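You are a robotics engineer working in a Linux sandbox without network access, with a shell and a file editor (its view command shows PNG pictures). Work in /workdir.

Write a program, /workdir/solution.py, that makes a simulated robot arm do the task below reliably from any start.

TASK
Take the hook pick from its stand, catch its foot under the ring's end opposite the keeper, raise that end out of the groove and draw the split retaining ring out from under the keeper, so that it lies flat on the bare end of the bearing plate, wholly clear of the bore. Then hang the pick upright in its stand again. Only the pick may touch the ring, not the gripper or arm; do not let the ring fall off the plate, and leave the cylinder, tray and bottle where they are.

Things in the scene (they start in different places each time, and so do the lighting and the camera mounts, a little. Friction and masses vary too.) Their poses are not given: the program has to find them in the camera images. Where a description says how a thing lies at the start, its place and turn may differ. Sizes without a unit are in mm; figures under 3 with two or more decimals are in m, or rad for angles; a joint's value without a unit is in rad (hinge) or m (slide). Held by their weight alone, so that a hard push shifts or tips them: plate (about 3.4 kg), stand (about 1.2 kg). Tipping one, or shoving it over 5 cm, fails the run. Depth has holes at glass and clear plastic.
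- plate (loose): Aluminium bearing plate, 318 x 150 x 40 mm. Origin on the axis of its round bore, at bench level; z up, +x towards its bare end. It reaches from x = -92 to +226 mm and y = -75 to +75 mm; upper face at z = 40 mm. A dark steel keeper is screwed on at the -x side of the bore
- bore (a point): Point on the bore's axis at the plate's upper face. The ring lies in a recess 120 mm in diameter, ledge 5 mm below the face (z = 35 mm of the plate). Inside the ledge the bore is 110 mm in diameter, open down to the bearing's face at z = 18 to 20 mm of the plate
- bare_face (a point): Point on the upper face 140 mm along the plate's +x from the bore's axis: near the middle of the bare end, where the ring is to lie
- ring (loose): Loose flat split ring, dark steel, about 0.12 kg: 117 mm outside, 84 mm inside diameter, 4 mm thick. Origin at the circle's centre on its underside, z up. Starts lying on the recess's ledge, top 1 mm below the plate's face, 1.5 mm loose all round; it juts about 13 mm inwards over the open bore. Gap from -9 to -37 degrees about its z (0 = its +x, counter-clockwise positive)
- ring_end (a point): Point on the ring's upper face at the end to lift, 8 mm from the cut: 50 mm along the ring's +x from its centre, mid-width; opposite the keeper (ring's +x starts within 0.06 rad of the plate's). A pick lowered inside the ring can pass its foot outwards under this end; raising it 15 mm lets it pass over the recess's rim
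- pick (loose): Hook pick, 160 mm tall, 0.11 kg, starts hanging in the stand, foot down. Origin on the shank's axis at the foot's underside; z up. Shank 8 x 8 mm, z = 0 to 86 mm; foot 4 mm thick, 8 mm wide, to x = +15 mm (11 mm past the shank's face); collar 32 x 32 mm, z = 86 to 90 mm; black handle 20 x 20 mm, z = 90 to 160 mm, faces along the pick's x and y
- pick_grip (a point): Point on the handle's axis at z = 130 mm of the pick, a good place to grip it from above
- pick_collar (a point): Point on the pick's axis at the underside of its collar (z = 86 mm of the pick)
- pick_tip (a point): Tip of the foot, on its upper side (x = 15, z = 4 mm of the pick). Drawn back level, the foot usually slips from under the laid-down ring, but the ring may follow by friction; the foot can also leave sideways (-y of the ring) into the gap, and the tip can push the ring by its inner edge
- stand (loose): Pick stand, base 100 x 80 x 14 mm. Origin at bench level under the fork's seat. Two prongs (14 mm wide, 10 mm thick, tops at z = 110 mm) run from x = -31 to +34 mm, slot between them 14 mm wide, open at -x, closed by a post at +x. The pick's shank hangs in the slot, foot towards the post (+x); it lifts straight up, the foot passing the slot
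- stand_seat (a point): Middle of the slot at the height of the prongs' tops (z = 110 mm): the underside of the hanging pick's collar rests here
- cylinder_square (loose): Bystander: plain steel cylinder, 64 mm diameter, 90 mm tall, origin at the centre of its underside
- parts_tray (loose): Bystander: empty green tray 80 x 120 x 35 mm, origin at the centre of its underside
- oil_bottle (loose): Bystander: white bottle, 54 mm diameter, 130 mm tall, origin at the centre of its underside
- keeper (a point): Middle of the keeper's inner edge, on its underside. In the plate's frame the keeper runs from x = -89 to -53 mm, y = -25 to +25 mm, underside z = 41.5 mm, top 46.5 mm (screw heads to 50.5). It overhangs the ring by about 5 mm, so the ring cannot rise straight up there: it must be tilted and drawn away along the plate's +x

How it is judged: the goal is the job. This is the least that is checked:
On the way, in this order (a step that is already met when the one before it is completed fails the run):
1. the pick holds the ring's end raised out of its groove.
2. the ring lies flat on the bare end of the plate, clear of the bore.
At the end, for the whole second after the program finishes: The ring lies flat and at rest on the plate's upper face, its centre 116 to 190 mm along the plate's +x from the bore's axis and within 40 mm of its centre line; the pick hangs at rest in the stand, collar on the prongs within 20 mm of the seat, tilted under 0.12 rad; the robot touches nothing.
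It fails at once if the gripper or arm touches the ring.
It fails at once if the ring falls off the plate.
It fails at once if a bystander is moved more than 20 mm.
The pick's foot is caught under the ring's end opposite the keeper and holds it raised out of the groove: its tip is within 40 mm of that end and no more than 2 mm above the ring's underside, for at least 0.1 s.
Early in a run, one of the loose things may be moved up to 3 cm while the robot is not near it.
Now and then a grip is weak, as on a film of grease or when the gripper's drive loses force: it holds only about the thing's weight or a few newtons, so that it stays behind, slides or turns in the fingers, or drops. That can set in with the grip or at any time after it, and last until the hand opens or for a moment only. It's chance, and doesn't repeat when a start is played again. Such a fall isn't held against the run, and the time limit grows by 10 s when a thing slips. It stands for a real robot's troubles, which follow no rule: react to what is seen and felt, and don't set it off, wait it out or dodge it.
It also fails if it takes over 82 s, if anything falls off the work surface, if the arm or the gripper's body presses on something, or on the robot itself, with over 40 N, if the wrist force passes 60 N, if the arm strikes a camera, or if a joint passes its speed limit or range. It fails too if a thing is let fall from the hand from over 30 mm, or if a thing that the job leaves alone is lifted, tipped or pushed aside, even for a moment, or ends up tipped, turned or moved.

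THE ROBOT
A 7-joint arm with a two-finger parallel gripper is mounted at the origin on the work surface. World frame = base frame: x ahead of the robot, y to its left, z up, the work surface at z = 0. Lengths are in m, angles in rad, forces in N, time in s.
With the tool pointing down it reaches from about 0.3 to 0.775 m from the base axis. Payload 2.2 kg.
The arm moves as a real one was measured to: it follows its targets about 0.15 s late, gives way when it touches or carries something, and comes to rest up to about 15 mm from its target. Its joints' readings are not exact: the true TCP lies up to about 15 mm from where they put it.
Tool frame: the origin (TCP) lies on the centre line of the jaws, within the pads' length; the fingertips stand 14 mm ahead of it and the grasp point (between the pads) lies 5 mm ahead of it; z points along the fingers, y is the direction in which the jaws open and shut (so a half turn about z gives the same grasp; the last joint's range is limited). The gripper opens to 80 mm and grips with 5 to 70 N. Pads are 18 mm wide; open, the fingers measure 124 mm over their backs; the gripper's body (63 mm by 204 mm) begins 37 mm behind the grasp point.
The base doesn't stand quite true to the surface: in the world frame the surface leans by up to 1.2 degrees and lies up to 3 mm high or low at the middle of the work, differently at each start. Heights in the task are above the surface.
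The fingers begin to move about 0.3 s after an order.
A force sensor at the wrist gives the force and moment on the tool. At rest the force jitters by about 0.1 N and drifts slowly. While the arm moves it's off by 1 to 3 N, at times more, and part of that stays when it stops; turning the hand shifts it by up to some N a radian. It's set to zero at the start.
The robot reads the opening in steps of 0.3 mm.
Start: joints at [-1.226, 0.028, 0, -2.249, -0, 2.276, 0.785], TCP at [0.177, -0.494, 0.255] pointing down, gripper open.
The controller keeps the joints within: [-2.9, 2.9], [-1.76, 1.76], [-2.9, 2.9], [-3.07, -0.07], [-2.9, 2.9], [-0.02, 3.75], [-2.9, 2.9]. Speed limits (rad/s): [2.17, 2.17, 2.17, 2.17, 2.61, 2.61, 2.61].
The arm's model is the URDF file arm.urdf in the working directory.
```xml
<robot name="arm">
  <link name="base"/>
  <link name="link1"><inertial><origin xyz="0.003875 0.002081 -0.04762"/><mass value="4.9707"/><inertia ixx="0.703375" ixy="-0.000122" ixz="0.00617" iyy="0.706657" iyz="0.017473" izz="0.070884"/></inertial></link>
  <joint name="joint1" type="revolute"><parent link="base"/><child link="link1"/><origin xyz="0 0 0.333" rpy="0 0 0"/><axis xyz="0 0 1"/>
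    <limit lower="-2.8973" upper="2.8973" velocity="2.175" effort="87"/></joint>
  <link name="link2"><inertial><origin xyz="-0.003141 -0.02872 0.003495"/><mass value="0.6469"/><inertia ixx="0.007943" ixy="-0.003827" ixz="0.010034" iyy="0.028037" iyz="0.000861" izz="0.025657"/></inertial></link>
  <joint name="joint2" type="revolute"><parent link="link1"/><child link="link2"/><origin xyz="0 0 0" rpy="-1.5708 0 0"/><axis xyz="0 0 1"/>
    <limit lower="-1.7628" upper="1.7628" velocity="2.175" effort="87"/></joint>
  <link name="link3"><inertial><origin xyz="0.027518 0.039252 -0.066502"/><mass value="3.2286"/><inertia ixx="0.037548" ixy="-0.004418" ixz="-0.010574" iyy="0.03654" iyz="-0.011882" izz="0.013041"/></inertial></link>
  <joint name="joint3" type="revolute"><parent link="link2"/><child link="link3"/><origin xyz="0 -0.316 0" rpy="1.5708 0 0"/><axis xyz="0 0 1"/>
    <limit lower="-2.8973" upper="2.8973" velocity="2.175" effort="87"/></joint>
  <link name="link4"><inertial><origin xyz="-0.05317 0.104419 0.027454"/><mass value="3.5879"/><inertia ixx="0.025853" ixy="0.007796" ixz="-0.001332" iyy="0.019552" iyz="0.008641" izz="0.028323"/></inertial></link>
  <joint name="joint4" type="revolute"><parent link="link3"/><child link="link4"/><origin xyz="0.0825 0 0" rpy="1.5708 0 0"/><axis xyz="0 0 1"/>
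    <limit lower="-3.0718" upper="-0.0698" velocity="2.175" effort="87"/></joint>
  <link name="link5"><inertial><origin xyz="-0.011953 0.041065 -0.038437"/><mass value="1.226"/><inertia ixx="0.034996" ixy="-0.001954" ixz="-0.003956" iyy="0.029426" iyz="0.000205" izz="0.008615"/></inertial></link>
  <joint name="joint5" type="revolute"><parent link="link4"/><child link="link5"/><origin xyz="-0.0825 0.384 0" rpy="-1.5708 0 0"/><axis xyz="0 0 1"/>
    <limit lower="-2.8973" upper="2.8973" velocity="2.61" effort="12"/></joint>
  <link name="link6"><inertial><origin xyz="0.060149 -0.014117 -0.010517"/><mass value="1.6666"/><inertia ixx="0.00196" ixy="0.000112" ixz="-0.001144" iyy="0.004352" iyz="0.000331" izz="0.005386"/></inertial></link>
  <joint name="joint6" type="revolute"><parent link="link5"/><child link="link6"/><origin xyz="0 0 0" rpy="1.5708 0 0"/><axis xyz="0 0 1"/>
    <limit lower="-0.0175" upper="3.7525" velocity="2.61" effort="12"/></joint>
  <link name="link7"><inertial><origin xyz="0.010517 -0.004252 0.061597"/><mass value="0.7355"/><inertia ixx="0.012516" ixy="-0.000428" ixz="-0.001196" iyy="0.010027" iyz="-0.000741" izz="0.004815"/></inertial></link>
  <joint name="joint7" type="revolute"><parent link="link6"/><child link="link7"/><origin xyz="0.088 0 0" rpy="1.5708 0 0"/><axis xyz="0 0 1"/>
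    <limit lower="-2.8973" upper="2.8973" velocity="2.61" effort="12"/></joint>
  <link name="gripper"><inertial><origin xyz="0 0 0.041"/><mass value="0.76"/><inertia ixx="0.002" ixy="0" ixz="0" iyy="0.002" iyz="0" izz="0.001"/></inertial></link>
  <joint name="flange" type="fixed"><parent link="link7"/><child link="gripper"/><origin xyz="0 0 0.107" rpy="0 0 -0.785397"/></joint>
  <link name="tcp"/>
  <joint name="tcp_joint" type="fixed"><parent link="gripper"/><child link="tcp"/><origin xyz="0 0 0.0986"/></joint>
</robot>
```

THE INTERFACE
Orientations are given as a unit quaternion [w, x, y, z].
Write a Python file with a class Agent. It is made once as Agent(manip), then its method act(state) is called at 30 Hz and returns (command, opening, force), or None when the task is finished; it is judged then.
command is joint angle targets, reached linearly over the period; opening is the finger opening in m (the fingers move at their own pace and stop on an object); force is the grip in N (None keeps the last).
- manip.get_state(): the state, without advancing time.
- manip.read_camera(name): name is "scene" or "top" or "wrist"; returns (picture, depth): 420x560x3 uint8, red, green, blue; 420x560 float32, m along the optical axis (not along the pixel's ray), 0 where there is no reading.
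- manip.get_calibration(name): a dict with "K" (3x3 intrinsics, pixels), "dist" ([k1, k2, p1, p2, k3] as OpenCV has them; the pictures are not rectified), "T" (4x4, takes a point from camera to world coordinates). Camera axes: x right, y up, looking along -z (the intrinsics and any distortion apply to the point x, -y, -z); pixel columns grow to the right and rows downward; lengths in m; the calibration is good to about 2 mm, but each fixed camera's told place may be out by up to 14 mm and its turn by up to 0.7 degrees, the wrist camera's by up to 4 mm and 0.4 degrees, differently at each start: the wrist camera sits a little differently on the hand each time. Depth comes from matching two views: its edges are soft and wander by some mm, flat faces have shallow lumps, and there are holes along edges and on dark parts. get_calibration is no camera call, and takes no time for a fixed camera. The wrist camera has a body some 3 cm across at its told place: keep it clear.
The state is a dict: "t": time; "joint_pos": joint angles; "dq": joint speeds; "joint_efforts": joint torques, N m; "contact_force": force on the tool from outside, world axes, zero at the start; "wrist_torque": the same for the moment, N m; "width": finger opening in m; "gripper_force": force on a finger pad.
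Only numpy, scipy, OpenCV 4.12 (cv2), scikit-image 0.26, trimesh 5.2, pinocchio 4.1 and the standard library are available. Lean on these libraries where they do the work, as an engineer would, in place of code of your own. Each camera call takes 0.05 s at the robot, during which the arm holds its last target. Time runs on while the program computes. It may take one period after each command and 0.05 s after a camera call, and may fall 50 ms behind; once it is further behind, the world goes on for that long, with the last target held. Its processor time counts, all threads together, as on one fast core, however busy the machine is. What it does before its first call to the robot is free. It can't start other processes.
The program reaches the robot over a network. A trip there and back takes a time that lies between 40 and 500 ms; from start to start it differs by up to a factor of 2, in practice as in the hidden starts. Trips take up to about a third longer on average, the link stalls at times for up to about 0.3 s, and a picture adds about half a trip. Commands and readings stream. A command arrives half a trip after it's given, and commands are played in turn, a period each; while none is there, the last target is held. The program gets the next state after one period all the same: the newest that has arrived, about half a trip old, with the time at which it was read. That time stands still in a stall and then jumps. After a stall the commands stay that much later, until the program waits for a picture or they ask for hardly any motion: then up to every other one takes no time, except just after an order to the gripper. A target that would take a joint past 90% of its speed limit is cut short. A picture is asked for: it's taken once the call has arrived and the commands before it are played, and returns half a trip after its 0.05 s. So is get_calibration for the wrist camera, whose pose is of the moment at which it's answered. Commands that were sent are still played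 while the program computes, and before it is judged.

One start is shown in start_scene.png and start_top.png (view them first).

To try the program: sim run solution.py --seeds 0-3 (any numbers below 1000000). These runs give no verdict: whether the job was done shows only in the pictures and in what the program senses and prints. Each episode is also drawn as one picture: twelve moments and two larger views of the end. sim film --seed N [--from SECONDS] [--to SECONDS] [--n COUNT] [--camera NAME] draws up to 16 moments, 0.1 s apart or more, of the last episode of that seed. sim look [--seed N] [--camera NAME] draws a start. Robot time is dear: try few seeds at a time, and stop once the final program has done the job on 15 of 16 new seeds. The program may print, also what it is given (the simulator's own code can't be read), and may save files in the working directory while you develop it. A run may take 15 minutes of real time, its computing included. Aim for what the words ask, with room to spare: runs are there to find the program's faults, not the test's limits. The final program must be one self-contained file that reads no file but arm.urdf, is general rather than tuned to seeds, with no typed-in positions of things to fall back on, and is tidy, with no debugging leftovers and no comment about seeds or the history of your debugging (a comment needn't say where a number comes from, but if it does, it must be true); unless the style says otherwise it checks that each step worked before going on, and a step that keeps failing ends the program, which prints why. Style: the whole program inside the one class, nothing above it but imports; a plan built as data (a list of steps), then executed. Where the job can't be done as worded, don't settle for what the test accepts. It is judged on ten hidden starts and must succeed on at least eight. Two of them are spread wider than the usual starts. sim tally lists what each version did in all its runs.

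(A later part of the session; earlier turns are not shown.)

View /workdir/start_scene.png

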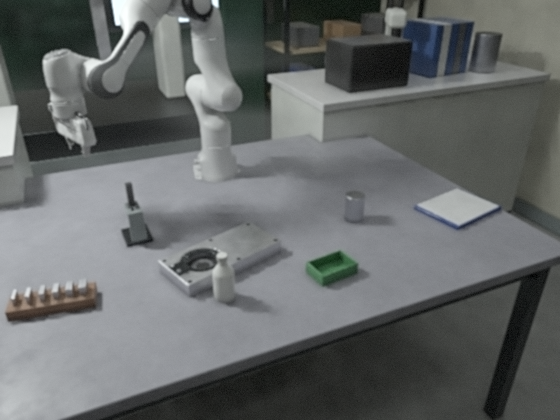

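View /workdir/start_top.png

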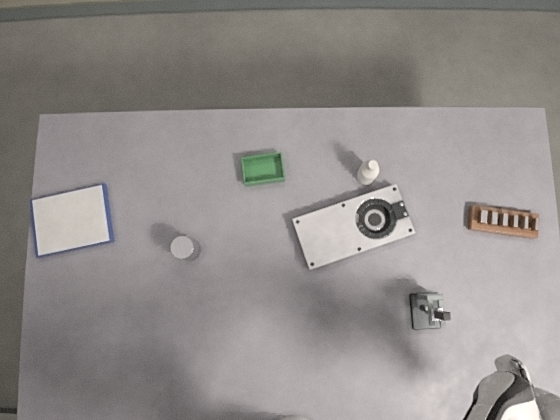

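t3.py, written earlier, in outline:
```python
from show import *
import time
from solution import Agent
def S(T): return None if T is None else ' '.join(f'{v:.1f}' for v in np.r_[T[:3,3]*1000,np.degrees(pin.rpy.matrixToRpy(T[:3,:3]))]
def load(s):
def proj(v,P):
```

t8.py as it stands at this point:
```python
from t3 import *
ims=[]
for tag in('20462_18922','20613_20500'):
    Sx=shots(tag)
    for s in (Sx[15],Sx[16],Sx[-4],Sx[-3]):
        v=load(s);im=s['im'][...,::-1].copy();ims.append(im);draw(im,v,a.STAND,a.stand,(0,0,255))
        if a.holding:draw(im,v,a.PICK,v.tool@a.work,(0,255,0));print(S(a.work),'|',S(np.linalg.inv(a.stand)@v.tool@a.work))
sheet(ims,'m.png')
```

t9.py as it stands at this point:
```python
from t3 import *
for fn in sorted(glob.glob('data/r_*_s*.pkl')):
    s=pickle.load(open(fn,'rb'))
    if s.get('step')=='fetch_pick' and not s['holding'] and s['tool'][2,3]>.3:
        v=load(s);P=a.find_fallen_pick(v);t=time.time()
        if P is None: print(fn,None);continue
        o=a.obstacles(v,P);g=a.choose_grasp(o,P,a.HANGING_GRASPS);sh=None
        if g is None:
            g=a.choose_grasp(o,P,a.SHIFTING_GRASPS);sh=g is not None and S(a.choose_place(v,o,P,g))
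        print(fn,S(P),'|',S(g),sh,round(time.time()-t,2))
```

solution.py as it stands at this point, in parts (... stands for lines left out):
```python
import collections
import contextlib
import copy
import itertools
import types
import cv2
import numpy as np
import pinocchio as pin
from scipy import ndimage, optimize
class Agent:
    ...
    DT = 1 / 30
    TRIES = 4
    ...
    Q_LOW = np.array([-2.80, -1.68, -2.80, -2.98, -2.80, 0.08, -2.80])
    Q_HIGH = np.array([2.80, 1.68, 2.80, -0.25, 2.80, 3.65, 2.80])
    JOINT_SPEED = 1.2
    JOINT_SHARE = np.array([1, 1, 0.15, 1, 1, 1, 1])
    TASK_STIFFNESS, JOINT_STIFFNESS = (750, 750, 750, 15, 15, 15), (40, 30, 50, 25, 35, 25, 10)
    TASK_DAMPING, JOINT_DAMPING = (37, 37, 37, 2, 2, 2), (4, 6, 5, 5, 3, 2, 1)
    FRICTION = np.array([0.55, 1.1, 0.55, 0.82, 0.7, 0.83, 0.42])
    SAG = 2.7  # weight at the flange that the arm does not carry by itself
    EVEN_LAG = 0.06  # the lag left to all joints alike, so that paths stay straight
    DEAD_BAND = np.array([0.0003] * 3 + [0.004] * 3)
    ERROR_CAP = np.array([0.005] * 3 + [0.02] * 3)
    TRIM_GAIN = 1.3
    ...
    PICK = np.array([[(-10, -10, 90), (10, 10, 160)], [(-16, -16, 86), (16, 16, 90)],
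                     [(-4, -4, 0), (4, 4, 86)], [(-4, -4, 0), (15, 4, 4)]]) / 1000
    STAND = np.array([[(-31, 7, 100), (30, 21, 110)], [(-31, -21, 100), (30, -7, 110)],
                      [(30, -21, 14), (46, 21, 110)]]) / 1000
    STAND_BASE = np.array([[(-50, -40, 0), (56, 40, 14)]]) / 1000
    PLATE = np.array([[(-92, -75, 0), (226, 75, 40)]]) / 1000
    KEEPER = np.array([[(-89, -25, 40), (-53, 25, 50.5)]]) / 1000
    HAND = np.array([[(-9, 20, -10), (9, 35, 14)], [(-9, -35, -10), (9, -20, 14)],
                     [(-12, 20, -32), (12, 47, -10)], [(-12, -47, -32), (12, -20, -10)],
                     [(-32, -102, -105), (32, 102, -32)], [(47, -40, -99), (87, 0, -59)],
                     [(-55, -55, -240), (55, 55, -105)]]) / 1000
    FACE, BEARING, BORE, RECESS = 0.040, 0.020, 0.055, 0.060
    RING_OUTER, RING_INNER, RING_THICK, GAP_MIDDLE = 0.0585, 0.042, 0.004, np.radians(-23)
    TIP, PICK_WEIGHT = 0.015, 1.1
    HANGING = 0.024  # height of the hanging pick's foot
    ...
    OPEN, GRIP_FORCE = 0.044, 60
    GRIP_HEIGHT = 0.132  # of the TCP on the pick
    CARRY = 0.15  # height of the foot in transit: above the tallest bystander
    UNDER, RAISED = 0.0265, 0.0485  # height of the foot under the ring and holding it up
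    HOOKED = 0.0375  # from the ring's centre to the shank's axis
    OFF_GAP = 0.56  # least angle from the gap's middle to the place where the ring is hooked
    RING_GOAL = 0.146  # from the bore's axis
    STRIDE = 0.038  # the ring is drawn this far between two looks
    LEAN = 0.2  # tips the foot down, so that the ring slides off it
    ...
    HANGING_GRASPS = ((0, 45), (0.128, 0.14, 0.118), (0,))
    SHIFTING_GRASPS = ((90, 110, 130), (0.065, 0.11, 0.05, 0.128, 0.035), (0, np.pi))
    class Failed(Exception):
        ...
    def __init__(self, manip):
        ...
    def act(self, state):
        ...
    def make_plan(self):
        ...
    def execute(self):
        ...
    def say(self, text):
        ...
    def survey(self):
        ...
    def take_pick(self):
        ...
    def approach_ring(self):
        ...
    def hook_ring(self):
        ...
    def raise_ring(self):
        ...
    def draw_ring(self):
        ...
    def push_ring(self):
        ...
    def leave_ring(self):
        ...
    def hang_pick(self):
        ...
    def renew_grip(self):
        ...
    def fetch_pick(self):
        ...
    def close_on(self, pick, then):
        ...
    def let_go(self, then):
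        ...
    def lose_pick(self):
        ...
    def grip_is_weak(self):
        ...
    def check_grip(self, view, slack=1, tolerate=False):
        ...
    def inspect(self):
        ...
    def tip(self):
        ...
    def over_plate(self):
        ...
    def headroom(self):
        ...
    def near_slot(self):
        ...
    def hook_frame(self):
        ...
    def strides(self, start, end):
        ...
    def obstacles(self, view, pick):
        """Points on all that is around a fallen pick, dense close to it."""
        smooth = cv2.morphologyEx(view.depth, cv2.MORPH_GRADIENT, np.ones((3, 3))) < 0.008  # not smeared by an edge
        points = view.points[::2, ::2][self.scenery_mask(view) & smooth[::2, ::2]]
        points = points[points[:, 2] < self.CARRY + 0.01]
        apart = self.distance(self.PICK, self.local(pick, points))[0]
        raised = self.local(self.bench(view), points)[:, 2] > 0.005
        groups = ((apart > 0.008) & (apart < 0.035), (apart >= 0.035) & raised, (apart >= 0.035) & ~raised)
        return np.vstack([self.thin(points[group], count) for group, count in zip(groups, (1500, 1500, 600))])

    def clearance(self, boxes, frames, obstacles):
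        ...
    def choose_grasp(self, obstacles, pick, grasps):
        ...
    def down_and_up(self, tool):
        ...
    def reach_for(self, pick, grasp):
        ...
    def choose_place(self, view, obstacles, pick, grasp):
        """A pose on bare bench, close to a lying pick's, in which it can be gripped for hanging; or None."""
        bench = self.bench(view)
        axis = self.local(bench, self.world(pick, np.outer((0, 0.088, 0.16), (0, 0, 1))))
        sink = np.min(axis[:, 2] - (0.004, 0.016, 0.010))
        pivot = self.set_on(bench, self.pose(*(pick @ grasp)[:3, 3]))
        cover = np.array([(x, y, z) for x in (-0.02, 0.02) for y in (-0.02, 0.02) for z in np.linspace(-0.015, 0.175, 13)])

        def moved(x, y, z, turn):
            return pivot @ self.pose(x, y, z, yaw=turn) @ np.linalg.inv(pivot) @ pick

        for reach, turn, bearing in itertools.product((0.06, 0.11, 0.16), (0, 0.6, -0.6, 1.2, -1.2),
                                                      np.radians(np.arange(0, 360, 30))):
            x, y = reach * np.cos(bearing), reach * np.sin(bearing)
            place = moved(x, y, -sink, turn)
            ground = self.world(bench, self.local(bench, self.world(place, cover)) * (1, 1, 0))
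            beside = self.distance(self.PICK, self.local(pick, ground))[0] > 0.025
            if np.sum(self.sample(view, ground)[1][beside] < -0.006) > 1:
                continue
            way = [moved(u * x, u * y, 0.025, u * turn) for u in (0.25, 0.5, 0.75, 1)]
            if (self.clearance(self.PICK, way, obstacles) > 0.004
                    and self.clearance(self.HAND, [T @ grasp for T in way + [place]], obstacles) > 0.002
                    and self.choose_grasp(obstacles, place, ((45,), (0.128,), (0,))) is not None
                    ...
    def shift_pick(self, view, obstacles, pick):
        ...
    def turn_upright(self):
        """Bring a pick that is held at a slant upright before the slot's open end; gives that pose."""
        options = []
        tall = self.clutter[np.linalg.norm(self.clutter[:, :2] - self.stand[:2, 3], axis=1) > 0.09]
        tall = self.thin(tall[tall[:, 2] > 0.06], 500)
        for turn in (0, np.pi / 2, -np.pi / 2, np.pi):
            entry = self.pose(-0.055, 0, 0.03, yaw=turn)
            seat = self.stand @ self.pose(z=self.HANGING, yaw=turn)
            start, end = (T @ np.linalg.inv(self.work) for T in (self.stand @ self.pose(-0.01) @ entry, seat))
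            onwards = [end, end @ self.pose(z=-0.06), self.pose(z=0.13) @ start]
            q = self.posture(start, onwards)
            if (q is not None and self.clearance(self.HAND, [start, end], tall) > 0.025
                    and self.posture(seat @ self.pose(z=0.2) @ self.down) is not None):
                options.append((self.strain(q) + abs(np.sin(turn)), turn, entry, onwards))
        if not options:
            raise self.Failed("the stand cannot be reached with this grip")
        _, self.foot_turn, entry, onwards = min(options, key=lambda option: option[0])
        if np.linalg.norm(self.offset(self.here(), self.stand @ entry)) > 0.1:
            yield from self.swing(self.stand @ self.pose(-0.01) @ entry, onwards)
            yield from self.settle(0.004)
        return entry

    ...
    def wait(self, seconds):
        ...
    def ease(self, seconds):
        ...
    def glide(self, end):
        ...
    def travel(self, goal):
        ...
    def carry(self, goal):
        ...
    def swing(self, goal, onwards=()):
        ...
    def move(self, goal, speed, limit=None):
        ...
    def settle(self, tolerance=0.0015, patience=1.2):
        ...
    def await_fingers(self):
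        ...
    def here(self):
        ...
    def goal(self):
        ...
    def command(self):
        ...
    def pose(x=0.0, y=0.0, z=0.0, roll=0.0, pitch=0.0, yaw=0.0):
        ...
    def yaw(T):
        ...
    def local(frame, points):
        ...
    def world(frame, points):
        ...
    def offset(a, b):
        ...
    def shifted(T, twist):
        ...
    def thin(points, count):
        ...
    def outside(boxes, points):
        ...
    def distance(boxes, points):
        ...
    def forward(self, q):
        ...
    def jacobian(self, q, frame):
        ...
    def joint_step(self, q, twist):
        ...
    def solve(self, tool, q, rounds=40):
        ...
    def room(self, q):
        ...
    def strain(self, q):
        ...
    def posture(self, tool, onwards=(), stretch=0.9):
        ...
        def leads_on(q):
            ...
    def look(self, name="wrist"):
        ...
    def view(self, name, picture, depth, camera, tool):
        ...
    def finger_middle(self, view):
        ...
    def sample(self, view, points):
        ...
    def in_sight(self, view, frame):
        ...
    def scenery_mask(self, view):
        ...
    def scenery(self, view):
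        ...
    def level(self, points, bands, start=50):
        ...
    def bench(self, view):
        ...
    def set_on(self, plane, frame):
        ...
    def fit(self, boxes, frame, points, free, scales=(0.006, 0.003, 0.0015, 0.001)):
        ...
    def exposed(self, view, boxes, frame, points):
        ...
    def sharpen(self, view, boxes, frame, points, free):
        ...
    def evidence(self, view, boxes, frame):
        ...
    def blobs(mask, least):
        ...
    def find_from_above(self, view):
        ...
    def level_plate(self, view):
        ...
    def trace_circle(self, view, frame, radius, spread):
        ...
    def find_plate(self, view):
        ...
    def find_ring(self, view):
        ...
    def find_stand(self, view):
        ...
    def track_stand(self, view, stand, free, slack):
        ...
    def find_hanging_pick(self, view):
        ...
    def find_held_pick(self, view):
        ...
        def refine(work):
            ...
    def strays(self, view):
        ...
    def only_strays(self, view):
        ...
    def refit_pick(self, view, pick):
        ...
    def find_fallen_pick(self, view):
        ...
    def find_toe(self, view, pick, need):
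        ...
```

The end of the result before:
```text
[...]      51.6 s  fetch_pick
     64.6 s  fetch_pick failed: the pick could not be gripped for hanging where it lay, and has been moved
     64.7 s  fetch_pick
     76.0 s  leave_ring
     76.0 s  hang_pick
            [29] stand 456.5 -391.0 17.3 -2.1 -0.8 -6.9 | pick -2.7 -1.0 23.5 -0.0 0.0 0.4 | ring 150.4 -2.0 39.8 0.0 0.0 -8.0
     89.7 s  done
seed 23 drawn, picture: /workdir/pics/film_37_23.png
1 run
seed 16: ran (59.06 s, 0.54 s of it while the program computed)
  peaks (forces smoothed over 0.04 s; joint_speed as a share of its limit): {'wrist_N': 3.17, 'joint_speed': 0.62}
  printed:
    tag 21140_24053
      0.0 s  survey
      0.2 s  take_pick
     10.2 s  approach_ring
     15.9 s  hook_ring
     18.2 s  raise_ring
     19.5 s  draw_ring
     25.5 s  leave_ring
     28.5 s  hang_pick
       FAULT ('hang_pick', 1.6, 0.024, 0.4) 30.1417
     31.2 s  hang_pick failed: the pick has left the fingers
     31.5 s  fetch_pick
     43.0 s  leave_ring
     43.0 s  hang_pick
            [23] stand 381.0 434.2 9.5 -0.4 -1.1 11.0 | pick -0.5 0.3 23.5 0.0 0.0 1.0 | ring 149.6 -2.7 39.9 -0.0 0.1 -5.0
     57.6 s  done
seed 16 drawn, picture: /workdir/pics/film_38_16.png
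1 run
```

```bash
cd /workdir; cat > t8.py <<'E'
from t3 import *
ims=[]
for s in shots('20869_22138'):
    if s['step']!='fetch_pick' or s['holding'] or s['tool'][2,3]<.3:continue
    v=load(s);im=s['im'][...,::-1].copy();ims.append(im);P=a.find_fallen_pick(v);o=a.obstacles(v,P)
    T=P@a.pose(z=.128)@a.down@a.pose(pitch=-np.pi/4)@a.pose(z=-.008);L=a.local(T,o);d=a.distance(a.HAND,L)[0]
    print(S(P),d.min(),L[d.argmin()],a.posture(T@a.pose(.02,0,-.06),a.down_and_up(T)))
    g=a.choose_grasp(o,P,a.SHIFTING_GRASPS)
    if g is not None:
        Q=a.choose_place(v,o,P,g)
        if Q is not None:draw(im,v,a.PICK,Q,(0,255,0))
sheet(ims,'m.png')
E
python3 t8.py
```

View /workdir/m.png

```text
575.4 -237.8 18.2 -0.0 -80.4 70.8 -0.031913930780123986 [ 0.0001 -0.0182 -0.065 ] [-0.7632  0.7455  0.0014 -1.5701  0.6035  1.9571 -1.5488]
516.6 -128.5 17.7 -0.0 -80.4 108.9 0.008200490523173301 [-0.0146  0.0359  0.0199] [-0.5593  0.8107  0.0019 -1.4283  0.3777  1.7242 -1.8302]
548.0 -179.9 18.4 -0.0 -80.1 109.1 -0.0017564749077078196 [-0.0091 -0.1002 -0.0578] [-0.5998  1.0329  0.0024 -1.0214  0.3483  1.5418 -1.7996]
671.8 -176.7 20.0 0.0 -81.0 76.3 0.008072607992222777 [-0.0135  0.0369  0.0205] [-0.6091  0.9463  0.0011 -1.22    0.607   1.8529 -1.4219]
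```

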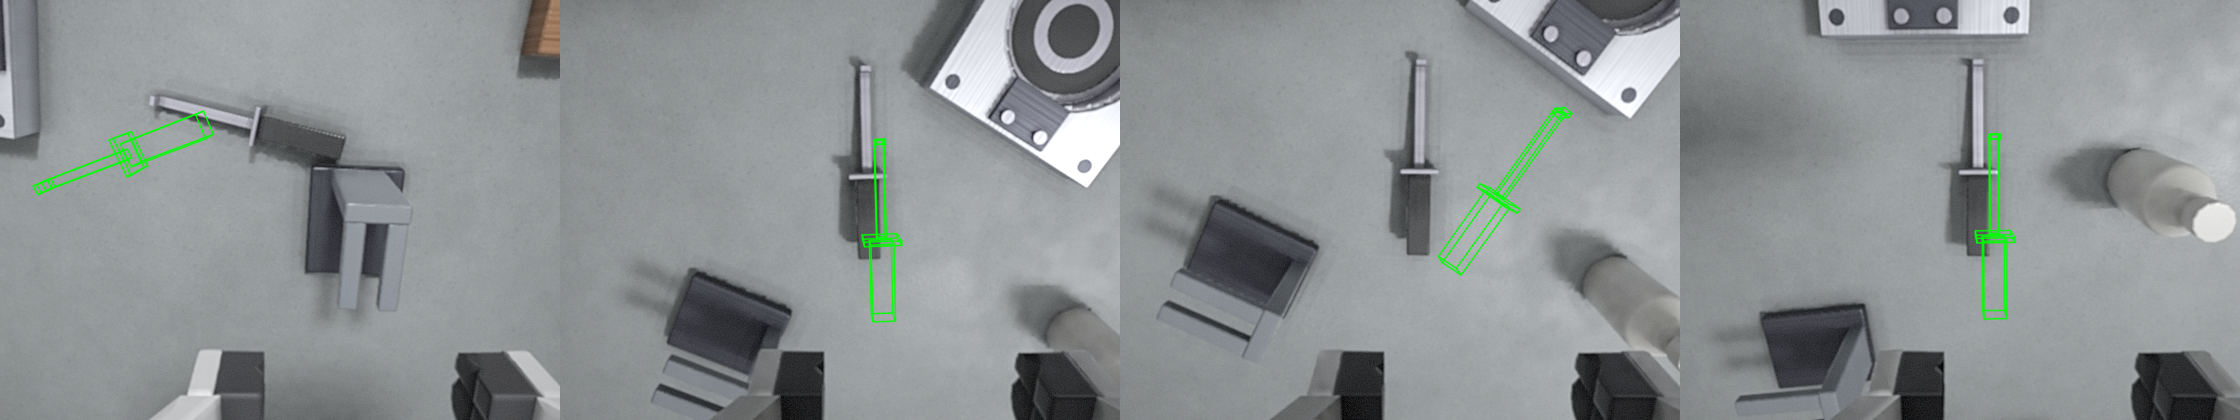

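```bash
cd /workdir; python3 - <<'E'
s=open('solution.py').read()
def rep(a,b):
    global s
    assert s.count(a)==1,(s.count(a),a)
    s=s.replace(a,b)
rep('''        return np.vstack([self.thin(points[group], count) for group, count in zip(groups, (1500, 1500, 600))])
''','''        seen = [self.thin(points[group], count) for group, count in zip(groups, (1500, 1500, 600))]
        stand = np.vstack([np.stack(np.meshgrid(*np.linspace(*box, 5).T), -1).reshape(-1, 3) for box in self.STAND])
        return np.vstack([*seen, self.world(self.stand, stand), self.bystanders()])

    def bystanders(self):
        """Points on the tall things other than the stand, as the top camera saw them."""
        apart = np.linalg.norm(self.clutter[:, :2] - self.stand[:2, 3], axis=1) > 0.09
        return self.thin(self.clutter[apart & (self.clutter[:, 2] > 0.06)], 300)
''')
rep('''        tall = self.clutter[np.linalg.norm(self.clutter[:, :2] - self.stand[:2, 3], axis=1) > 0.09]
        tall = self.thin(tall[tall[:, 2] > 0.06], 500)
''','')
rep("[start, end], tall)","[start, end], self.bystanders())")
rep('''        def moved(x, y, z, turn):''','''        tall = obstacles[self.local(bench, obstacles)[:, 2] > 0.05]
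        tall = np.vstack([self.thin(tall, 300) + step for step in 0.02 * np.vstack([np.eye(3), -np.eye(3)])])
        padded = np.vstack([obstacles, tall])

        def moved(x, y, z, turn):''')
rep("self.choose_grasp(obstacles, place, ((45,)","self.choose_grasp(padded, place, ((45,)")
rep("13)])\n\n        tall","13)])\n        tall")
open('solution.py','w').write(s)
E
python3 t9.py | cut -c1-170; sed -n 1,620p solution.py
```

```text
data/r_16993_12300_s04.pkl 450.9 40.2 49.7 -0.0 -85.8 86.7 | 3.5 0.0 121.5 180.0 45.0 0.0 None 0.15
data/r_17978_30853_s15.pkl 503.0 337.9 15.6 -0.0 -82.4 -21.3 | 8.0 0.0 65.0 151.1 90.0 -28.9 542.0 312.0 16.8 -8.4 -81.4 55.7 3.58
data/r_17978_30853_s16.pkl 503.0 337.3 15.2 0.0 -82.7 -21.2 | 8.0 0.0 65.0 151.1 90.0 -28.9 541.8 311.4 16.3 -8.6 -81.6 56.0 3.72
data/r_17978_30853_s17.pkl 503.2 337.2 15.1 -0.0 -82.7 -21.0 | 8.0 0.0 65.0 151.1 90.0 -28.9 541.7 311.3 16.2 -8.4 -81.6 56.0 3.09
data/r_17978_30853_s18.pkl 503.0 337.1 15.1 -0.0 -82.5 -21.3 | 8.0 0.0 65.0 151.1 90.0 -28.9 541.9 311.1 16.3 -8.3 -81.4 55.6 3.02
data/r_18209_1494_s08.pkl 633.3 -59.6 33.3 0.0 -68.4 83.2 | 3.5 0.0 131.5 180.0 45.0 0.0 None 0.1
data/r_18209_1494_s09.pkl None
data/r_18209_1494_s10.pkl 632.0 -59.2 30.2 0.0 -67.9 82.5 | 3.5 0.0 131.5 180.0 45.0 0.0 None 0.09
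data/r_18456_3841_s04.pkl 539.2 229.6 11.5 -0.0 -73.5 73.3 | 3.5 0.0 131.5 180.0 45.0 0.0 None 0.09
data/r_19106_7677_s03.pkl 513.8 233.9 32.7 -1.0 -0.5 8.9 | 0.0 0.0 133.0 180.0 -0.0 0.0 None 0.1
data/r_19297_9548_s10.pkl 496.7 -108.6 45.5 0.1 -1.0 107.0 | 0.0 0.0 133.0 180.0 -0.0 0.0 None 0.13
data/r_19297_9548_s11.pkl None
data/r_19781_12597_s15.pkl 554.0 -246.3 17.8 -0.0 -80.0 76.6 | 8.0 0.0 65.0 151.1 90.0 -28.9 487.4 -162.4 14.3 14.9 -79.9 130.7 2.3
data/r_19781_12597_s16.pkl 554.3 -247.3 18.3 0.0 -80.0 77.0 | 5.0 0.0 110.0 151.1 90.0 -28.9 440.7 -182.5 15.2 15.1 -79.9 130.9 2.87
data/r_19781_12597_s17.pkl 554.9 -247.3 19.3 -0.0 -80.2 77.0 | 5.0 0.0 110.0 151.1 90.0 -28.9 441.2 -182.5 15.8 15.5 -80.1 130.5 2.26
data/r_19781_12597_s18.pkl 554.9 -246.3 18.2 0.0 -80.1 77.1 | 5.0 0.0 110.0 151.1 90.0 -28.9 441.3 -181.6 15.0 15.1 -79.9 130.9 2.14
data/r_20143_16090_s15.pkl 586.1 -269.6 19.4 -0.0 -80.7 61.3 | 8.0 0.0 65.0 151.1 90.0 -28.9 563.9 -237.9 18.2 -4.7 -83.2 -2.8 1.32
data/r_20143_16090_s16.pkl 586.5 -269.7 19.4 -0.0 -80.4 61.5 | 8.0 0.0 65.0 151.1 90.0 -28.9 619.6 -223.1 18.4 -4.1 -83.0 -3.1 2.9
data/r_20143_16090_s17.pkl 587.0 -269.9 20.4 -0.0 -80.6 61.6 | 11.0 0.0 65.0 151.1 90.0 -28.9 620.0 -222.8 19.1 -4.2 -83.2 -3.0 2.62
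data/r_20143_16090_s18.pkl 586.7 -270.0 20.1 -0.0 -80.7 61.5 | 11.0 0.0 65.0 151.1 90.0 -28.9 619.7 -223.0 18.9 -4.4 -83.3 -2.9 3.33
data/r_20259_17524_s15.pkl 483.8 391.5 15.3 -0.0 -83.6 19.8 | None False 1.28
data/r_20462_18922_s15.pkl 572.6 -247.0 18.2 -0.0 -80.1 77.8 | 5.0 0.0 110.0 151.1 90.0 -28.9 459.5 -183.6 14.9 15.1 -80.1 131.6 1.58
data/r_20613_20500_s15.pkl 469.0 403.8 14.8 -0.0 -83.5 25.6 | None False 1.02
data/r_20869_22138_s15.pkl 575.4 -237.8 18.2 -0.0 -80.4 70.8 | 5.0 0.0 110.0 151.1 90.0 -28.9 457.5 -160.5 14.1 15.2 -80.0 124.6 1.98
data/r_20869_22138_s17.pkl 516.6 -128.5 17.7 -0.0 -80.4 108.9 | 5.0 0.0 110.0 151.1 90.0 -28.9 568.5 -158.5 20.4 -0.0 -80.4 108.9 0.65
data/r_20869_22138_s19.pkl 548.0 -179.9 18.4 -0.0 -80.1 109.1 | 5.0 0.0 110.0 151.1 90.0 -28.9 None 6.33
data/r_20869_22138_s21.pkl 671.8 -176.7 20.0 0.0 -81.0 76.3 | 3.5 0.0 131.5 180.0 45.0 0.0 None 0.1
data/r_21140_24053_s15.pkl 430.1 396.3 15.0 -0.0 -83.2 65.5 | 3.5 0.0 131.5 180.0 45.0 0.0 None 0.11
import collections
import contextlib
import copy
import itertools
import types

import cv2
import numpy as np
import pinocchio as pin
from scipy import ndimage, optimize


class Agent:
    """Draws a split retaining ring out of its bore with a hook pick and hangs the pick up again.

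    The top camera finds the things roughly; every contact is placed with the wrist camera, which
    sees the held pick and its target in the same picture. The plan is a list of steps, built from
    what is known of the pick and the ring, and built anew when a step fails or learns otherwise.
    Steps are generators that yield once per control period. Units are m, rad, N and s.
    """

    DT = 1 / 30
    TRIES = 4

    # The arm, modelled as a spring-damper with dry friction in its joints
    Q_LOW = np.array([-2.80, -1.68, -2.80, -2.98, -2.80, 0.08, -2.80])
    Q_HIGH = np.array([2.80, 1.68, 2.80, -0.25, 2.80, 3.65, 2.80])
    JOINT_SPEED = 1.2
    JOINT_SHARE = np.array([1, 1, 0.15, 1, 1, 1, 1])
    TASK_STIFFNESS, JOINT_STIFFNESS = (750, 750, 750, 15, 15, 15), (40, 30, 50, 25, 35, 25, 10)
    TASK_DAMPING, JOINT_DAMPING = (37, 37, 37, 2, 2, 2), (4, 6, 5, 5, 3, 2, 1)
    FRICTION = np.array([0.55, 1.1, 0.55, 0.82, 0.7, 0.83, 0.42])
    SAG = 2.7  # weight at the flange that the arm does not carry by itself
    EVEN_LAG = 0.06  # the lag left to all joints alike, so that paths stay straight
    DEAD_BAND = np.array([0.0003] * 3 + [0.004] * 3)
    ERROR_CAP = np.array([0.005] * 3 + [0.02] * 3)
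    TRIM_GAIN = 1.3

    # Shapes, as boxes (low corner, high corner) in each thing's own frame
    PICK = np.array([[(-10, -10, 90), (10, 10, 160)], [(-16, -16, 86), (16, 16, 90)],
                     [(-4, -4, 0), (4, 4, 86)], [(-4, -4, 0), (15, 4, 4)]]) / 1000
    STAND = np.array([[(-31, 7, 100), (30, 21, 110)], [(-31, -21, 100), (30, -7, 110)],
                      [(30, -21, 14), (46, 21, 110)]]) / 1000
    STAND_BASE = np.array([[(-50, -40, 0), (56, 40, 14)]]) / 1000
    PLATE = np.array([[(-92, -75, 0), (226, 75, 40)]]) / 1000
    KEEPER = np.array([[(-89, -25, 40), (-53, 25, 50.5)]]) / 1000
    HAND = np.array([[(-9, 20, -10), (9, 35, 14)], [(-9, -35, -10), (9, -20, 14)],
                     [(-12, 20, -32), (12, 47, -10)], [(-12, -47, -32), (12, -20, -10)],
                     [(-32, -102, -105), (32, 102, -32)], [(47, -40, -99), (87, 0, -59)],
                     [(-55, -55, -240), (55, 55, -105)]]) / 1000
    FACE, BEARING, BORE, RECESS = 0.040, 0.020, 0.055, 0.060
    RING_OUTER, RING_INNER, RING_THICK, GAP_MIDDLE = 0.0585, 0.042, 0.004, np.radians(-23)
    TIP, PICK_WEIGHT = 0.015, 1.1
    HANGING = 0.024  # height of the hanging pick's foot

    # How the job is done
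    OPEN, GRIP_FORCE = 0.044, 60
    GRIP_HEIGHT = 0.132  # of the TCP on the pick
    CARRY = 0.15  # height of the foot in transit: above the tallest bystander
    UNDER, RAISED = 0.0265, 0.0485  # height of the foot under the ring and holding it up
    HOOKED = 0.0375  # from the ring's centre to the shank's axis
    OFF_GAP = 0.56  # least angle from the gap's middle to the place where the ring is hooked
    RING_GOAL = 0.146  # from the bore's axis
    STRIDE = 0.038  # the ring is drawn this far between two looks
    LEAN = 0.2  # tips the foot down, so that the ring slides off it

    # Ways to grip a fallen pick, best first: degrees between hand and pick, heights on the pick, half turns.
    # To hang it the camera has to see the fork, which limits the angle.
    HANGING_GRASPS = ((0, 45), (0.128, 0.14, 0.118), (0,))
    SHIFTING_GRASPS = ((90, 110, 130), (0.065, 0.11, 0.05, 0.128, 0.035), (0, np.pi))

    class Failed(Exception):
        """A step did not work."""

    def __init__(self, manip):
        self.manip = manip
        self.model = pin.buildModelFromUrdf("arm.urdf")
        self.data = self.model.createData()
        self.tcp, self.flange = self.model.getFrameId("tcp"), self.model.getFrameId("gripper")
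        self.down = self.pose(roll=np.pi)
        self.rays, self.calibration, self.mount = {}, {}, None

        self.state = self.q = self.aim = None
        self.trail, self.forces = collections.deque(maxlen=40), collections.deque(maxlen=6)
        self.lag, self.trimming = 9.0, True
        self.trim, self.heading = np.zeros(7), np.zeros(7)
        self.opening, self.holding = self.OPEN, False
        self.work = np.eye(4)  # the frame that is steered, in the tool frame: the held pick's or the TCP's

        self.plate = self.stand = self.clutter = self.lost_at = None
        self.plate_seen = False  # by the wrist camera
        self.renewed = False  # whether the grip has been renewed since the pick left the stand
        self.pick_is = "hanging"  # or "held", "slipping", "askew", "lost"
        self.foot_turn = 0.0  # of the hanging pick, in the stand's frame
        self.foot_passes = True  # whether its foot is known to lie along the slot
        self.ring_is = "seated"  # or "hooked", "loose", "placed"
        self.ring = self.pose(z=0.035)  # in the plate's frame
        self.script = self.execute()

    def act(self, state):
        self.state = state
        self.forces.append(np.array(state["contact_force"]))
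        if self.q is None:
            self.q = self.aim = np.array(state["joint_pos"])
        try:
            if self.holding and state["width"] < 0.014:
                self.lose_pick()
                self.script.throw(self.Failed("the pick has left the fingers"))
            else:
                next(self.script)
        except StopIteration:
            return None
        return self.command(), self.opening, self.GRIP_FORCE

    # ------------------------------------------------------------------ plan

    def make_plan(self):
        """The steps that remain, as far as they can be foreseen."""
        if self.plate is None:
            return [self.survey]
        if self.pick_is == "lost":
            return [self.fetch_pick]
        if self.pick_is == "slipping":
            return [self.renew_grip]
        if self.pick_is == "askew" or self.ring_is == "placed":
            return [] if self.pick_is == "hanging" else [self.leave_ring, self.hang_pick]
        fetch = [self.take_pick] if self.pick_is == "hanging" else []
        work = {"seated": [self.approach_ring, self.hook_ring, self.raise_ring, self.draw_ring],
                "hooked": [self.draw_ring],
                "loose": [self.approach_ring, self.push_ring]}[self.ring_is]
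        return fetch + work + [self.leave_ring, self.hang_pick]

    def execute(self):
        """Run the plan. A step returns True if what it found calls for a new one."""
        failures = collections.Counter()
        plan = self.make_plan()
        while plan:
            step = plan.pop(0)
            self.say(step.__name__)
            self.trimming = True
            try:
                surprised = yield from step()
            except self.Failed as why:
                self.say(f"{step.__name__} failed: {why}")
                failures[step.__name__] += 1
                if failures[step.__name__] >= self.TRIES:
                    self.say("giving up: this step keeps failing")
                    return
                yield from self.settle(0.005, 0.5)
                surprised = True
            if surprised or not plan:
                plan = self.make_plan()
        self.say("done")

    def say(self, text):
        print(f"{self.state['t']:5.1f} s  {text}")

    # ------------------------------------------------------------------ steps

    def survey(self):
        yield
        self.plate, self.stand, self.clutter = self.find_from_above(self.look("top"))
        self.stand = self.pose(*self.stand[:2, 3])

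    def take_pick(self):
        above = self.stand @ self.pose(z=self.HANGING + 0.2, yaw=self.foot_turn) @ self.down
        heights = [self.GRIP_HEIGHT]
        if np.linalg.norm(self.offset(self.here(), above) * (1, 1, 1, 0.2, 0.2, 0.2)) > 0.03:
            yield from self.travel(above @ self.pose(-0.005, 0.01, -0.045))
            yield from self.settle(0.01)
            heights.insert(0, 0.19)
        for height in heights:
            view = self.look()
            self.stand = self.find_stand(view)
            pick = self.find_hanging_pick(view)
            if pick is None:
                self.pick_is, self.lost_at = "lost", self.stand[:3, 3]
                raise self.Failed("the pick is not in the stand")
            yield from self.move(pick @ self.pose(z=height) @ self.down, 0.08, limit=8)
            yield from self.settle(0.002)
        yield from self.close_on(pick, "held")
        self.renewed = False
        if self.grip_is_weak():
            self.let_go("hanging")
            yield from self.await_fingers()
            raise self.Failed("the grip has no force")

        # Square the pick with the slot, then lift it out. Unless the foot is sure to pass, use the open end.
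        along = self.local(self.stand, pick[:3, 3])[0]
        way = [(along, 0.028), (along, 0.122)] if self.foot_passes else [(along, 0.029), (-0.058, 0.029), (-0.058, 0.122)]
        try:
            for x, z in way:
                yield from self.move(self.stand @ self.pose(x, 0, z, yaw=self.foot_turn), 0.07, limit=6)
        except self.Failed:
            if self.pick_is == "held":
                self.pick_is, self.foot_passes = "askew", False
            raise
        yield from self.settle(0.005)
        view = self.look()
        self.check_grip(view, slack=2)
        if not self.foot_passes:
            self.work = self.work @ self.pose(yaw=self.find_toe(view, self.here(), 0.25))

    def approach_ring(self):
        """Bring the foot just above the ring's opening, measuring plate and ring on the way down."""
        expected = self.ring_is
        if not self.over_plate():
            yield from self.carry(self.plate @ self.hook_frame() @ self.pose(z=0.10))
        for _ in range(2):
            self.inspect()
            if self.ring_is != expected:
                return True
            goal = self.plate @ self.hook_frame() @ self.pose(0.016, 0, 0.054)
            if np.linalg.norm(self.offset(self.here(), goal)[:3]) < 0.006:
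                return False
            yield from self.move(goal, 0.07, limit=6)
            yield from self.settle(0.003)

    def hook_ring(self):
        hook = self.plate @ self.hook_frame()
        reach = min(self.HOOKED, self.BORE - self.TIP - 0.0015 - self.ring[0, 3])
        yield from self.move(hook @ self.pose(0.017, 0, self.UNDER), 0.04, limit=5)
        yield from self.settle()
        yield from self.move(hook @ self.pose(reach, 0, self.UNDER), 0.025, limit=5)
        yield from self.settle()
        self.inspect()
        if self.ring_is != "hooked":
            yield from self.move(hook @ self.pose(0.016, 0, self.UNDER), 0.04)
            yield from self.move(hook @ self.pose(0.016, 0, 0.07), 0.05)
            raise self.Failed("the foot is not under the ring")

    def raise_ring(self):
        goal = self.plate @ self.hook_frame() @ self.pose(self.HOOKED, 0, self.RAISED)
        yield from self.move(goal, 0.025, limit=6)
        yield from self.settle()
        self.inspect()
        if self.ring_is != "hooked" or (self.ring @ self.pose(0.05))[2, 3] < self.FACE + 0.004:
            raise self.Failed("the ring's end has not come up")

    def draw_ring(self):
        foot = np.linalg.inv(self.plate) @ self.goal()
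        yaw = self.yaw(foot)
        if abs(foot[2, 3] - self.RAISED) > 0.003:
            yield from self.move(self.plate @ self.pose(*foot[:2, 3], self.RAISED, yaw=yaw), 0.025, limit=6)
        end = np.array([self.RING_GOAL + self.HOOKED, 0])
        stops = self.strides(foot[:2, 3], end)
        for k, stop in enumerate(stops, 1):
            lean = self.LEAN * (k == len(stops))
            yield from self.move(self.plate @ self.pose(*stop, self.RAISED, pitch=lean, yaw=yaw), 0.04, limit=6)
< truncated lines 278-369 >
... 0.05)
            raise
        seat = self.stand @ seat
        yield from self.move(seat, 0.015)
        yield from self.settle(0.0015, 0.6)
        self.let_go("hanging")
        yield from self.await_fingers()
        yield from self.move(self.goal() @ self.pose(z=-0.06), 0.1)
        if tilted:
            yield from self.swing(seat @ self.pose(z=0.2) @ self.down)
        yield from self.settle(0.005)
        view = self.look()
        self.stand = self.find_stand(view)
        pick = self.find_hanging_pick(view)
        if pick is None:
            self.pick_is, self.lost_at = "lost", self.stand[:3, 3]
            raise self.Failed("the pick does not hang in the stand")
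        if self.ring_is == "placed" and np.hypot(*self.local(self.stand, pick[:3, 3])[:2]) > 0.014:
            yield from self.take_pick()
            raise self.Failed("the pick hangs off its seat")

    def renew_grip(self):
        """Stand the pick on its foot where it is, set the hand back in its place on the handle and grip afresh."""
        self.pick_is, self.renewed, self.trimming = "askew", True, False
        foot = np.linalg.inv(self.plate) @ self.here()
        drop = self.headroom() + 0.001
        upright = self.plate @ self.pose(foot[0, 3], foot[1, 3], foot[2, 3] - drop, yaw=self.yaw(foot))
        try:
            yield from self.move(self.pose(z=-drop) @ self.here(), 0.03, limit=7)
            yield from self.move(upright @ self.pose(z=self.GRIP_HEIGHT) @ self.down @ self.work, 0.025, limit=7)
        except self.Failed:
            if not self.holding:
                raise
        yield from self.settle(0.002, 0.6)
        self.work = self.find_held_pick(self.look())
        if self.here()[2, 2] > np.cos(0.06) and self.headroom() < 0.003:
            self.holding, self.opening = False, 0.032
            yield from self.wait(0.2)
            yield from self.close_on(self.here(), "askew")
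            self.work = self.find_held_pick(self.look())
        self.inspect()
        if self.work[2, 3] < self.GRIP_HEIGHT + 0.016 and self.work[2, 2] < -np.cos(0.15) and not self.grip_is_weak():
            self.pick_is = "held"

    def fetch_pick(self):
        """Find a pick that has fallen and take it by its handle, from whichever side there is room."""
        tool = self.goal()
        yield from self.move(self.pose(z=max(0.0, 0.30 - tool[2, 3])) @ tool, 0.15)
        for dx, dy in ((0, 0), (-0.14, 0), (0.14, 0), (0, 0.2), (0, -0.2)):
            spot = self.pose(*self.lost_at[:2], 0.33, yaw=self.yaw(tool)) @ self.pose(0.01 + dx, dy) @ self.down
            if self.solve(spot, self.q) is None:
                continue
            yield from self.travel(spot)
            yield from self.settle(0.01)
            view = self.look()
            if self.in_sight(view, self.stand @ self.pose(z=0.15)):
                self.stand = self.find_stand(view)
                if self.find_hanging_pick(view) is not None:
                    self.pick_is = "hanging"
                    return
            pick = self.find_fallen_pick(view)
            if pick is not None:
                break
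        else:
            raise self.Failed("the pick is nowhere in sight")
        self.lost_at = (pick @ self.pose(z=0.08))[:3, 3]
        if self.plate_seen:
            with contextlib.suppress(self.Failed):
                self.ring = self.find_ring(view)
        obstacles = self.obstacles(view, pick)
        grasp = self.choose_grasp(obstacles, pick, self.HANGING_GRASPS)
        if grasp is None:
            yield from self.shift_pick(view, obstacles, pick)
            raise self.Failed("the pick could not be gripped for hanging where it lay, and has been moved")
        view, pick = yield from self.reach_for(pick, grasp)
        pick = pick @ self.pose(yaw=self.find_toe(self.only_strays(view), pick, 0.5))
        yield from self.close_on(pick, "askew")
        self.work = self.find_held_pick(self.look())
        if self.over_plate() and self.work[2, 2] < -0.99 and self.here()[2, 2] > 0.95:
            self.inspect()
            self.pick_is = "held"
            return

        # A foot that lies under the ring is drawn towards the ring's centre before it rises.
        ring = self.plate @ self.ring
        tip = self.local(ring, (pick @ self.pose(self.TIP))[:3, 3])
        if 0.034 < np.hypot(*tip[:2]) < 0.062 and tip[2] < (0.002 if self.plate_seen else -1):
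            inwards = -0.02 * ring[:3, :2] @ tip[:2] / np.hypot(*tip[:2])
            yield from self.move(self.pose(*inwards[:2], 0.003) @ self.goal(), 0.03)
        yield from self.move(self.pose(z=0.12) @ self.goal(), 0.09)
        yield from self.settle(0.01)
        self.work = self.find_held_pick(self.look())

    # ------------------------------------------------------------------ parts of steps

    def close_on(self, pick, then):
        self.opening = 0.0
        yield from self.await_fingers()
        if not 0.017 < self.state["width"] < 0.023:
            self.lost_at = (pick @ self.pose(z=0.08))[:3, 3]
            self.let_go("lost")
            yield from self.await_fingers()
            raise self.Failed("the fingers have not closed on the handle")
        # The jaws centre the handle and turn it square to themselves.
        work = np.linalg.inv(self.forward(self.state["joint_pos"])) @ pick
        handle = (work @ self.pose(z=0.128))[:3, 3] * (1, 0, 1)
        side = work[:3, np.abs(work[1, :2]).argmax()]
        work = self.shifted(work, np.r_[0, 0, 0, np.cross(side * np.sign(side[1]), (0, 1, 0))])
        work[:3, 3] = handle - 0.128 * work[:3, 2]
        self.work, self.holding, self.pick_is = work, True, then

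    def let_go(self, then):
        self.opening, self.holding, self.pick_is, self.work = self.OPEN, False, then, np.eye(4)
        if self.ring_is == "hooked":
            self.ring_is = "loose"

    def lose_pick(self):
        self.lost_at = (self.here() @ self.pose(z=0.08))[:3, 3]
        self.let_go("lost")

    def grip_is_weak(self):
        return self.state["gripper_force"] < self.GRIP_FORCE / 4

    def check_grip(self, view, slack=1, tolerate=False):
        """Measure the pick in the fingers; fails if it has moved there or is held weakly, unless that is tolerated."""
        before, self.work = self.work, self.find_held_pick(view)
        change = self.offset(before @ self.pose(z=0.128), self.work @ self.pose(z=0.128))
        slid, turned = np.linalg.norm(change[:3]), np.linalg.norm(change[3:])
        if slid > 0.003 * slack or turned > 0.04 * slack:
            news = f"the pick has slid {1000 * slid:.0f} mm and turned {turned:.2f} rad in the fingers"
        else:
            self.work = self.shifted(before, 0.4 * self.offset(before, self.work))
            if tolerate or not self.grip_is_weak():
                return
            news = "the grip has lost its force"
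        if tolerate:
            self.say(news)
            return
        can_stand = self.over_plate() and not self.renewed and self.headroom() < 0.04
        self.pick_is = "slipping" if can_stand else "askew"
        raise self.Failed(news)

    def inspect(self):
        """Look at the pick, the plate and the ring, and judge how the ring lies."""
        view = self.look()
        if self.ring_is == "seated" and self.tip()[2] > self.FACE:
            self.plate = self.find_plate(view)
            self.plate_seen = True
        else:
            self.plate = self.level_plate(view)
        self.check_grip(view, tolerate=self.pick_is == "askew")
        self.ring = self.find_ring(view)
        x, y, z = self.ring[:3, 3]
        tip = self.local(self.ring, self.tip())
        if np.hypot(*tip[:2]) > self.RING_INNER + 0.002 and np.hypot(*tip[:2]) < 0.065 and tip[2] < 0.002:
            self.ring_is = "hooked"
        elif np.hypot(x, y) < 0.008:
            self.ring_is = "seated"
        elif abs(x - self.RING_GOAL) < 0.021 and abs(y) < 0.018 and abs(z - self.FACE) < 0.002 and self.ring[2, 2] > 0.9995:
            self.ring_is = "placed"
        else:
            self.ring_is = "loose"

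    def tip(self):
        """The upper edge of the foot's tip, in the plate's frame."""
        return self.local(self.plate, (self.here() @ self.pose(self.TIP, 0, 0.004))[:3, 3])

    def over_plate(self):
        foot = self.local(self.plate, self.here()[:3, 3])
        return self.holding and foot[2] < 0.115 and self.outside(self.PLATE[..., :2], foot[:2]) < 0

    def headroom(self):
        """How far the foot is above the plate's face or the bearing; infinite where it has no level place to stand."""
        foot = np.linalg.inv(self.plate) @ self.here()
        ends = self.world(foot, np.array([(-0.004, 0, 0), (self.TIP, 0, 0)]))
        radius = np.hypot(ends[:, 0], ends[:, 1])
        if radius.max() < self.BORE + 0.001:
            return ends[:, 2].min() - self.BEARING
        return ends[:, 2].min() - self.FACE if radius.min() > self.RECESS + 0.002 else np.inf

    def near_slot(self):
        foot = self.local(self.stand, self.here()[:3, 3])
        return np.hypot(*foot[:2]) < 0.04 and foot[2] < 0.14

    def hook_frame(self):
        """In the plate's frame: at the ring's centre, facing the way it has to go as nearly as its gap allows."""
        x, y = self.ring[:2, 3]
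        way = np.arctan2(-y, self.RING_GOAL - x)
        gap = self.yaw(self.ring) + self.GAP_MIDDLE
        off = (way - gap + np.pi) % (2 * np.pi) - np.pi
        return self.pose(x, y, yaw=gap + np.copysign(max(abs(off), self.OFF_GAP), off))

    def strides(self, start, end):
        count = max(1, round(np.linalg.norm(end - start) / self.STRIDE))
        return np.linspace(start, end, count + 1)[1:]

    def obstacles(self, view, pick):
        """Points on all that is around a fallen pick, dense close to it."""
        smooth = cv2.morphologyEx(view.depth, cv2.MORPH_GRADIENT, np.ones((3, 3))) < 0.008  # not smeared by an edge
        points = view.points[::2, ::2][self.scenery_mask(view) & smooth[::2, ::2]]
        points = points[points[:, 2] < self.CARRY + 0.01]
        apart = self.distance(self.PICK, self.local(pick, points))[0]
        raised = self.local(self.bench(view), points)[:, 2] > 0.005
        groups = ((apart > 0.008) & (apart < 0.035), (apart >= 0.035) & raised, (apart >= 0.035) & ~raised)
        seen = [self.thin(points[group], count) for group, count in zip(groups, (1500, 1500, 600))]
        stand = np.vstack([np.stack(np.meshgrid(*np.linspace(*box, 5).T), -1).reshape(-1, 3) for box in self.STAND])
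        return np.vstack([*seen, self.world(self.stand, stand), self.bystanders()])

    def bystanders(self):
        """Points on the tall things other than the stand, as the top camera saw them."""
        apart = np.linalg.norm(self.clutter[:, :2] - self.stand[:2, 3], axis=1) > 0.09
        return self.thin(self.clutter[apart & (self.clutter[:, 2] > 0.06)], 300)

    def clearance(self, boxes, frames, obstacles):
        return min(self.distance(boxes, self.local(T, obstacles))[0].min(initial=1) for T in frames)

    def choose_grasp(self, obstacles, pick, grasps):
        """The first TCP pose on a fallen pick that is within reach and clear of everything, or None."""
        tilts, heights, flips = grasps
        for tilt, back, height, quarter, flip in itertools.product(tilts, (0.005, 0.008, 0.011), heights, range(4), flips):
            grasp = (self.pose(z=height, yaw=quarter * np.pi / 2) @ self.down
                     @ self.pose(pitch=-np.radians(tilt)) @ self.pose(z=-back, yaw=flip))
            tool = pick @ grasp
            if tool[2, 2] > -0.6 or abs(tool[2, 1]) > 0.6 or (tilt == 0 and (quarter or height < 0.125)):
                continue
            way = [tool, tool @ self.pose(z=-0.03), tool @ self.pose(0.02, 0, -0.06)]
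            if (all(self.clearance(self.HAND, [T], obstacles) > 0.003 for T in way)
                    and self.posture(way[2], self.down_and_up(tool)) is not None):
                return grasp
        return None

    def down_and_up(self, tool):
        return [tool, self.pose(z=0.15) @ tool]

    def reach_for(self, pick, grasp):
        """Put the open fingers around a fallen pick after a closer look; gives that picture and the pick's pose."""
        yield from self.swing(pick @ grasp @ self.pose(0.02, 0, -0.06), self.down_and_up(pick @ grasp))
        yield from self.settle(0.003)
        view = self.look()
        pick = self.refit_pick(view, pick)
        for back, speed, tolerance in ((0.022, 0.06, 0.0025), (0, 0.03, 0.0015)):
            yield from self.move(pick @ grasp @ self.pose(z=-back), speed, limit=7)
            yield from self.settle(tolerance)
        return view, pick

    def choose_place(self, view, obstacles, pick, grasp):
        """A pose on bare bench, close to a lying pick's, in which it can be gripped for hanging; or None."""
        bench = self.bench(view)
        axis = self.local(bench, self.world(pick, np.outer((0, 0.088, 0.16), (0, 0, 1))))
        sink = np.min(axis[:, 2] - (0.004, 0.016, 0.010))
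        pivot = self.set_on(bench, self.pose(*(pick @ grasp)[:3, 3]))
        cover = np.array([(x, y, z) for x in (-0.02, 0.02) for y in (-0.02, 0.02) for z in np.linspace(-0.015, 0.175, 13)])
        tall = obstacles[self.local(bench, obstacles)[:, 2] > 0.05]
        tall = np.vstack([self.thin(tall, 300) + step for step in 0.02 * np.vstack([np.eye(3), -np.eye(3)])])
        padded = np.vstack([obstacles, tall])

        def moved(x, y, z, turn):
            return pivot @ self.pose(x, y, z, yaw=turn) @ np.linalg.inv(pivot) @ pick

        for reach, turn, bearing in itertools.product((0.06, 0.11, 0.16), (0, 0.6, -0.6, 1.2, -1.2),
                                                      np.radians(np.arange(0, 360, 30))):
            x, y = reach * np.cos(bearing), reach * np.sin(bearing)
            place = moved(x, y, -sink, turn)
            ground = self.world(bench, self.local(bench, self.world(place, cover)) * (1, 1, 0))
            beside = self.distance(self.PICK, self.local(pick, ground))[0] > 0.025
            if np.sum(self.sample(view, ground)[1][beside] < -0.006) > 1:
                continue
            way = [moved(u * x, u * y, 0.025, u * turn) for u in (0.25, 0.5, 0.75, 1)]
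            if (self.clearance(self.PICK, way, obstacles) > 0.004
                    and self.clearance(self.HAND, [T @ grasp for T in way + [place]], obstacles) > 0.002
                    and self.choose_grasp(padded, place, ((45,), (0.128,), (0,))) is not None
                    and self.posture(pick @ grasp, [way[1] @ grasp, place @ grasp], stretch=1.8) is not None):
                return place
        return None

    def shift_pick(self, view, obstacles, pick):
        """Move a pick that cannot be gripped for hanging as it lies."""
        grasp = self.choose_grasp(obstacles, pick, self.SHIFTING_GRASPS)
        place = None if grasp is None else self.choose_place(view, obstacles, pick, grasp)
        if place is None:
```

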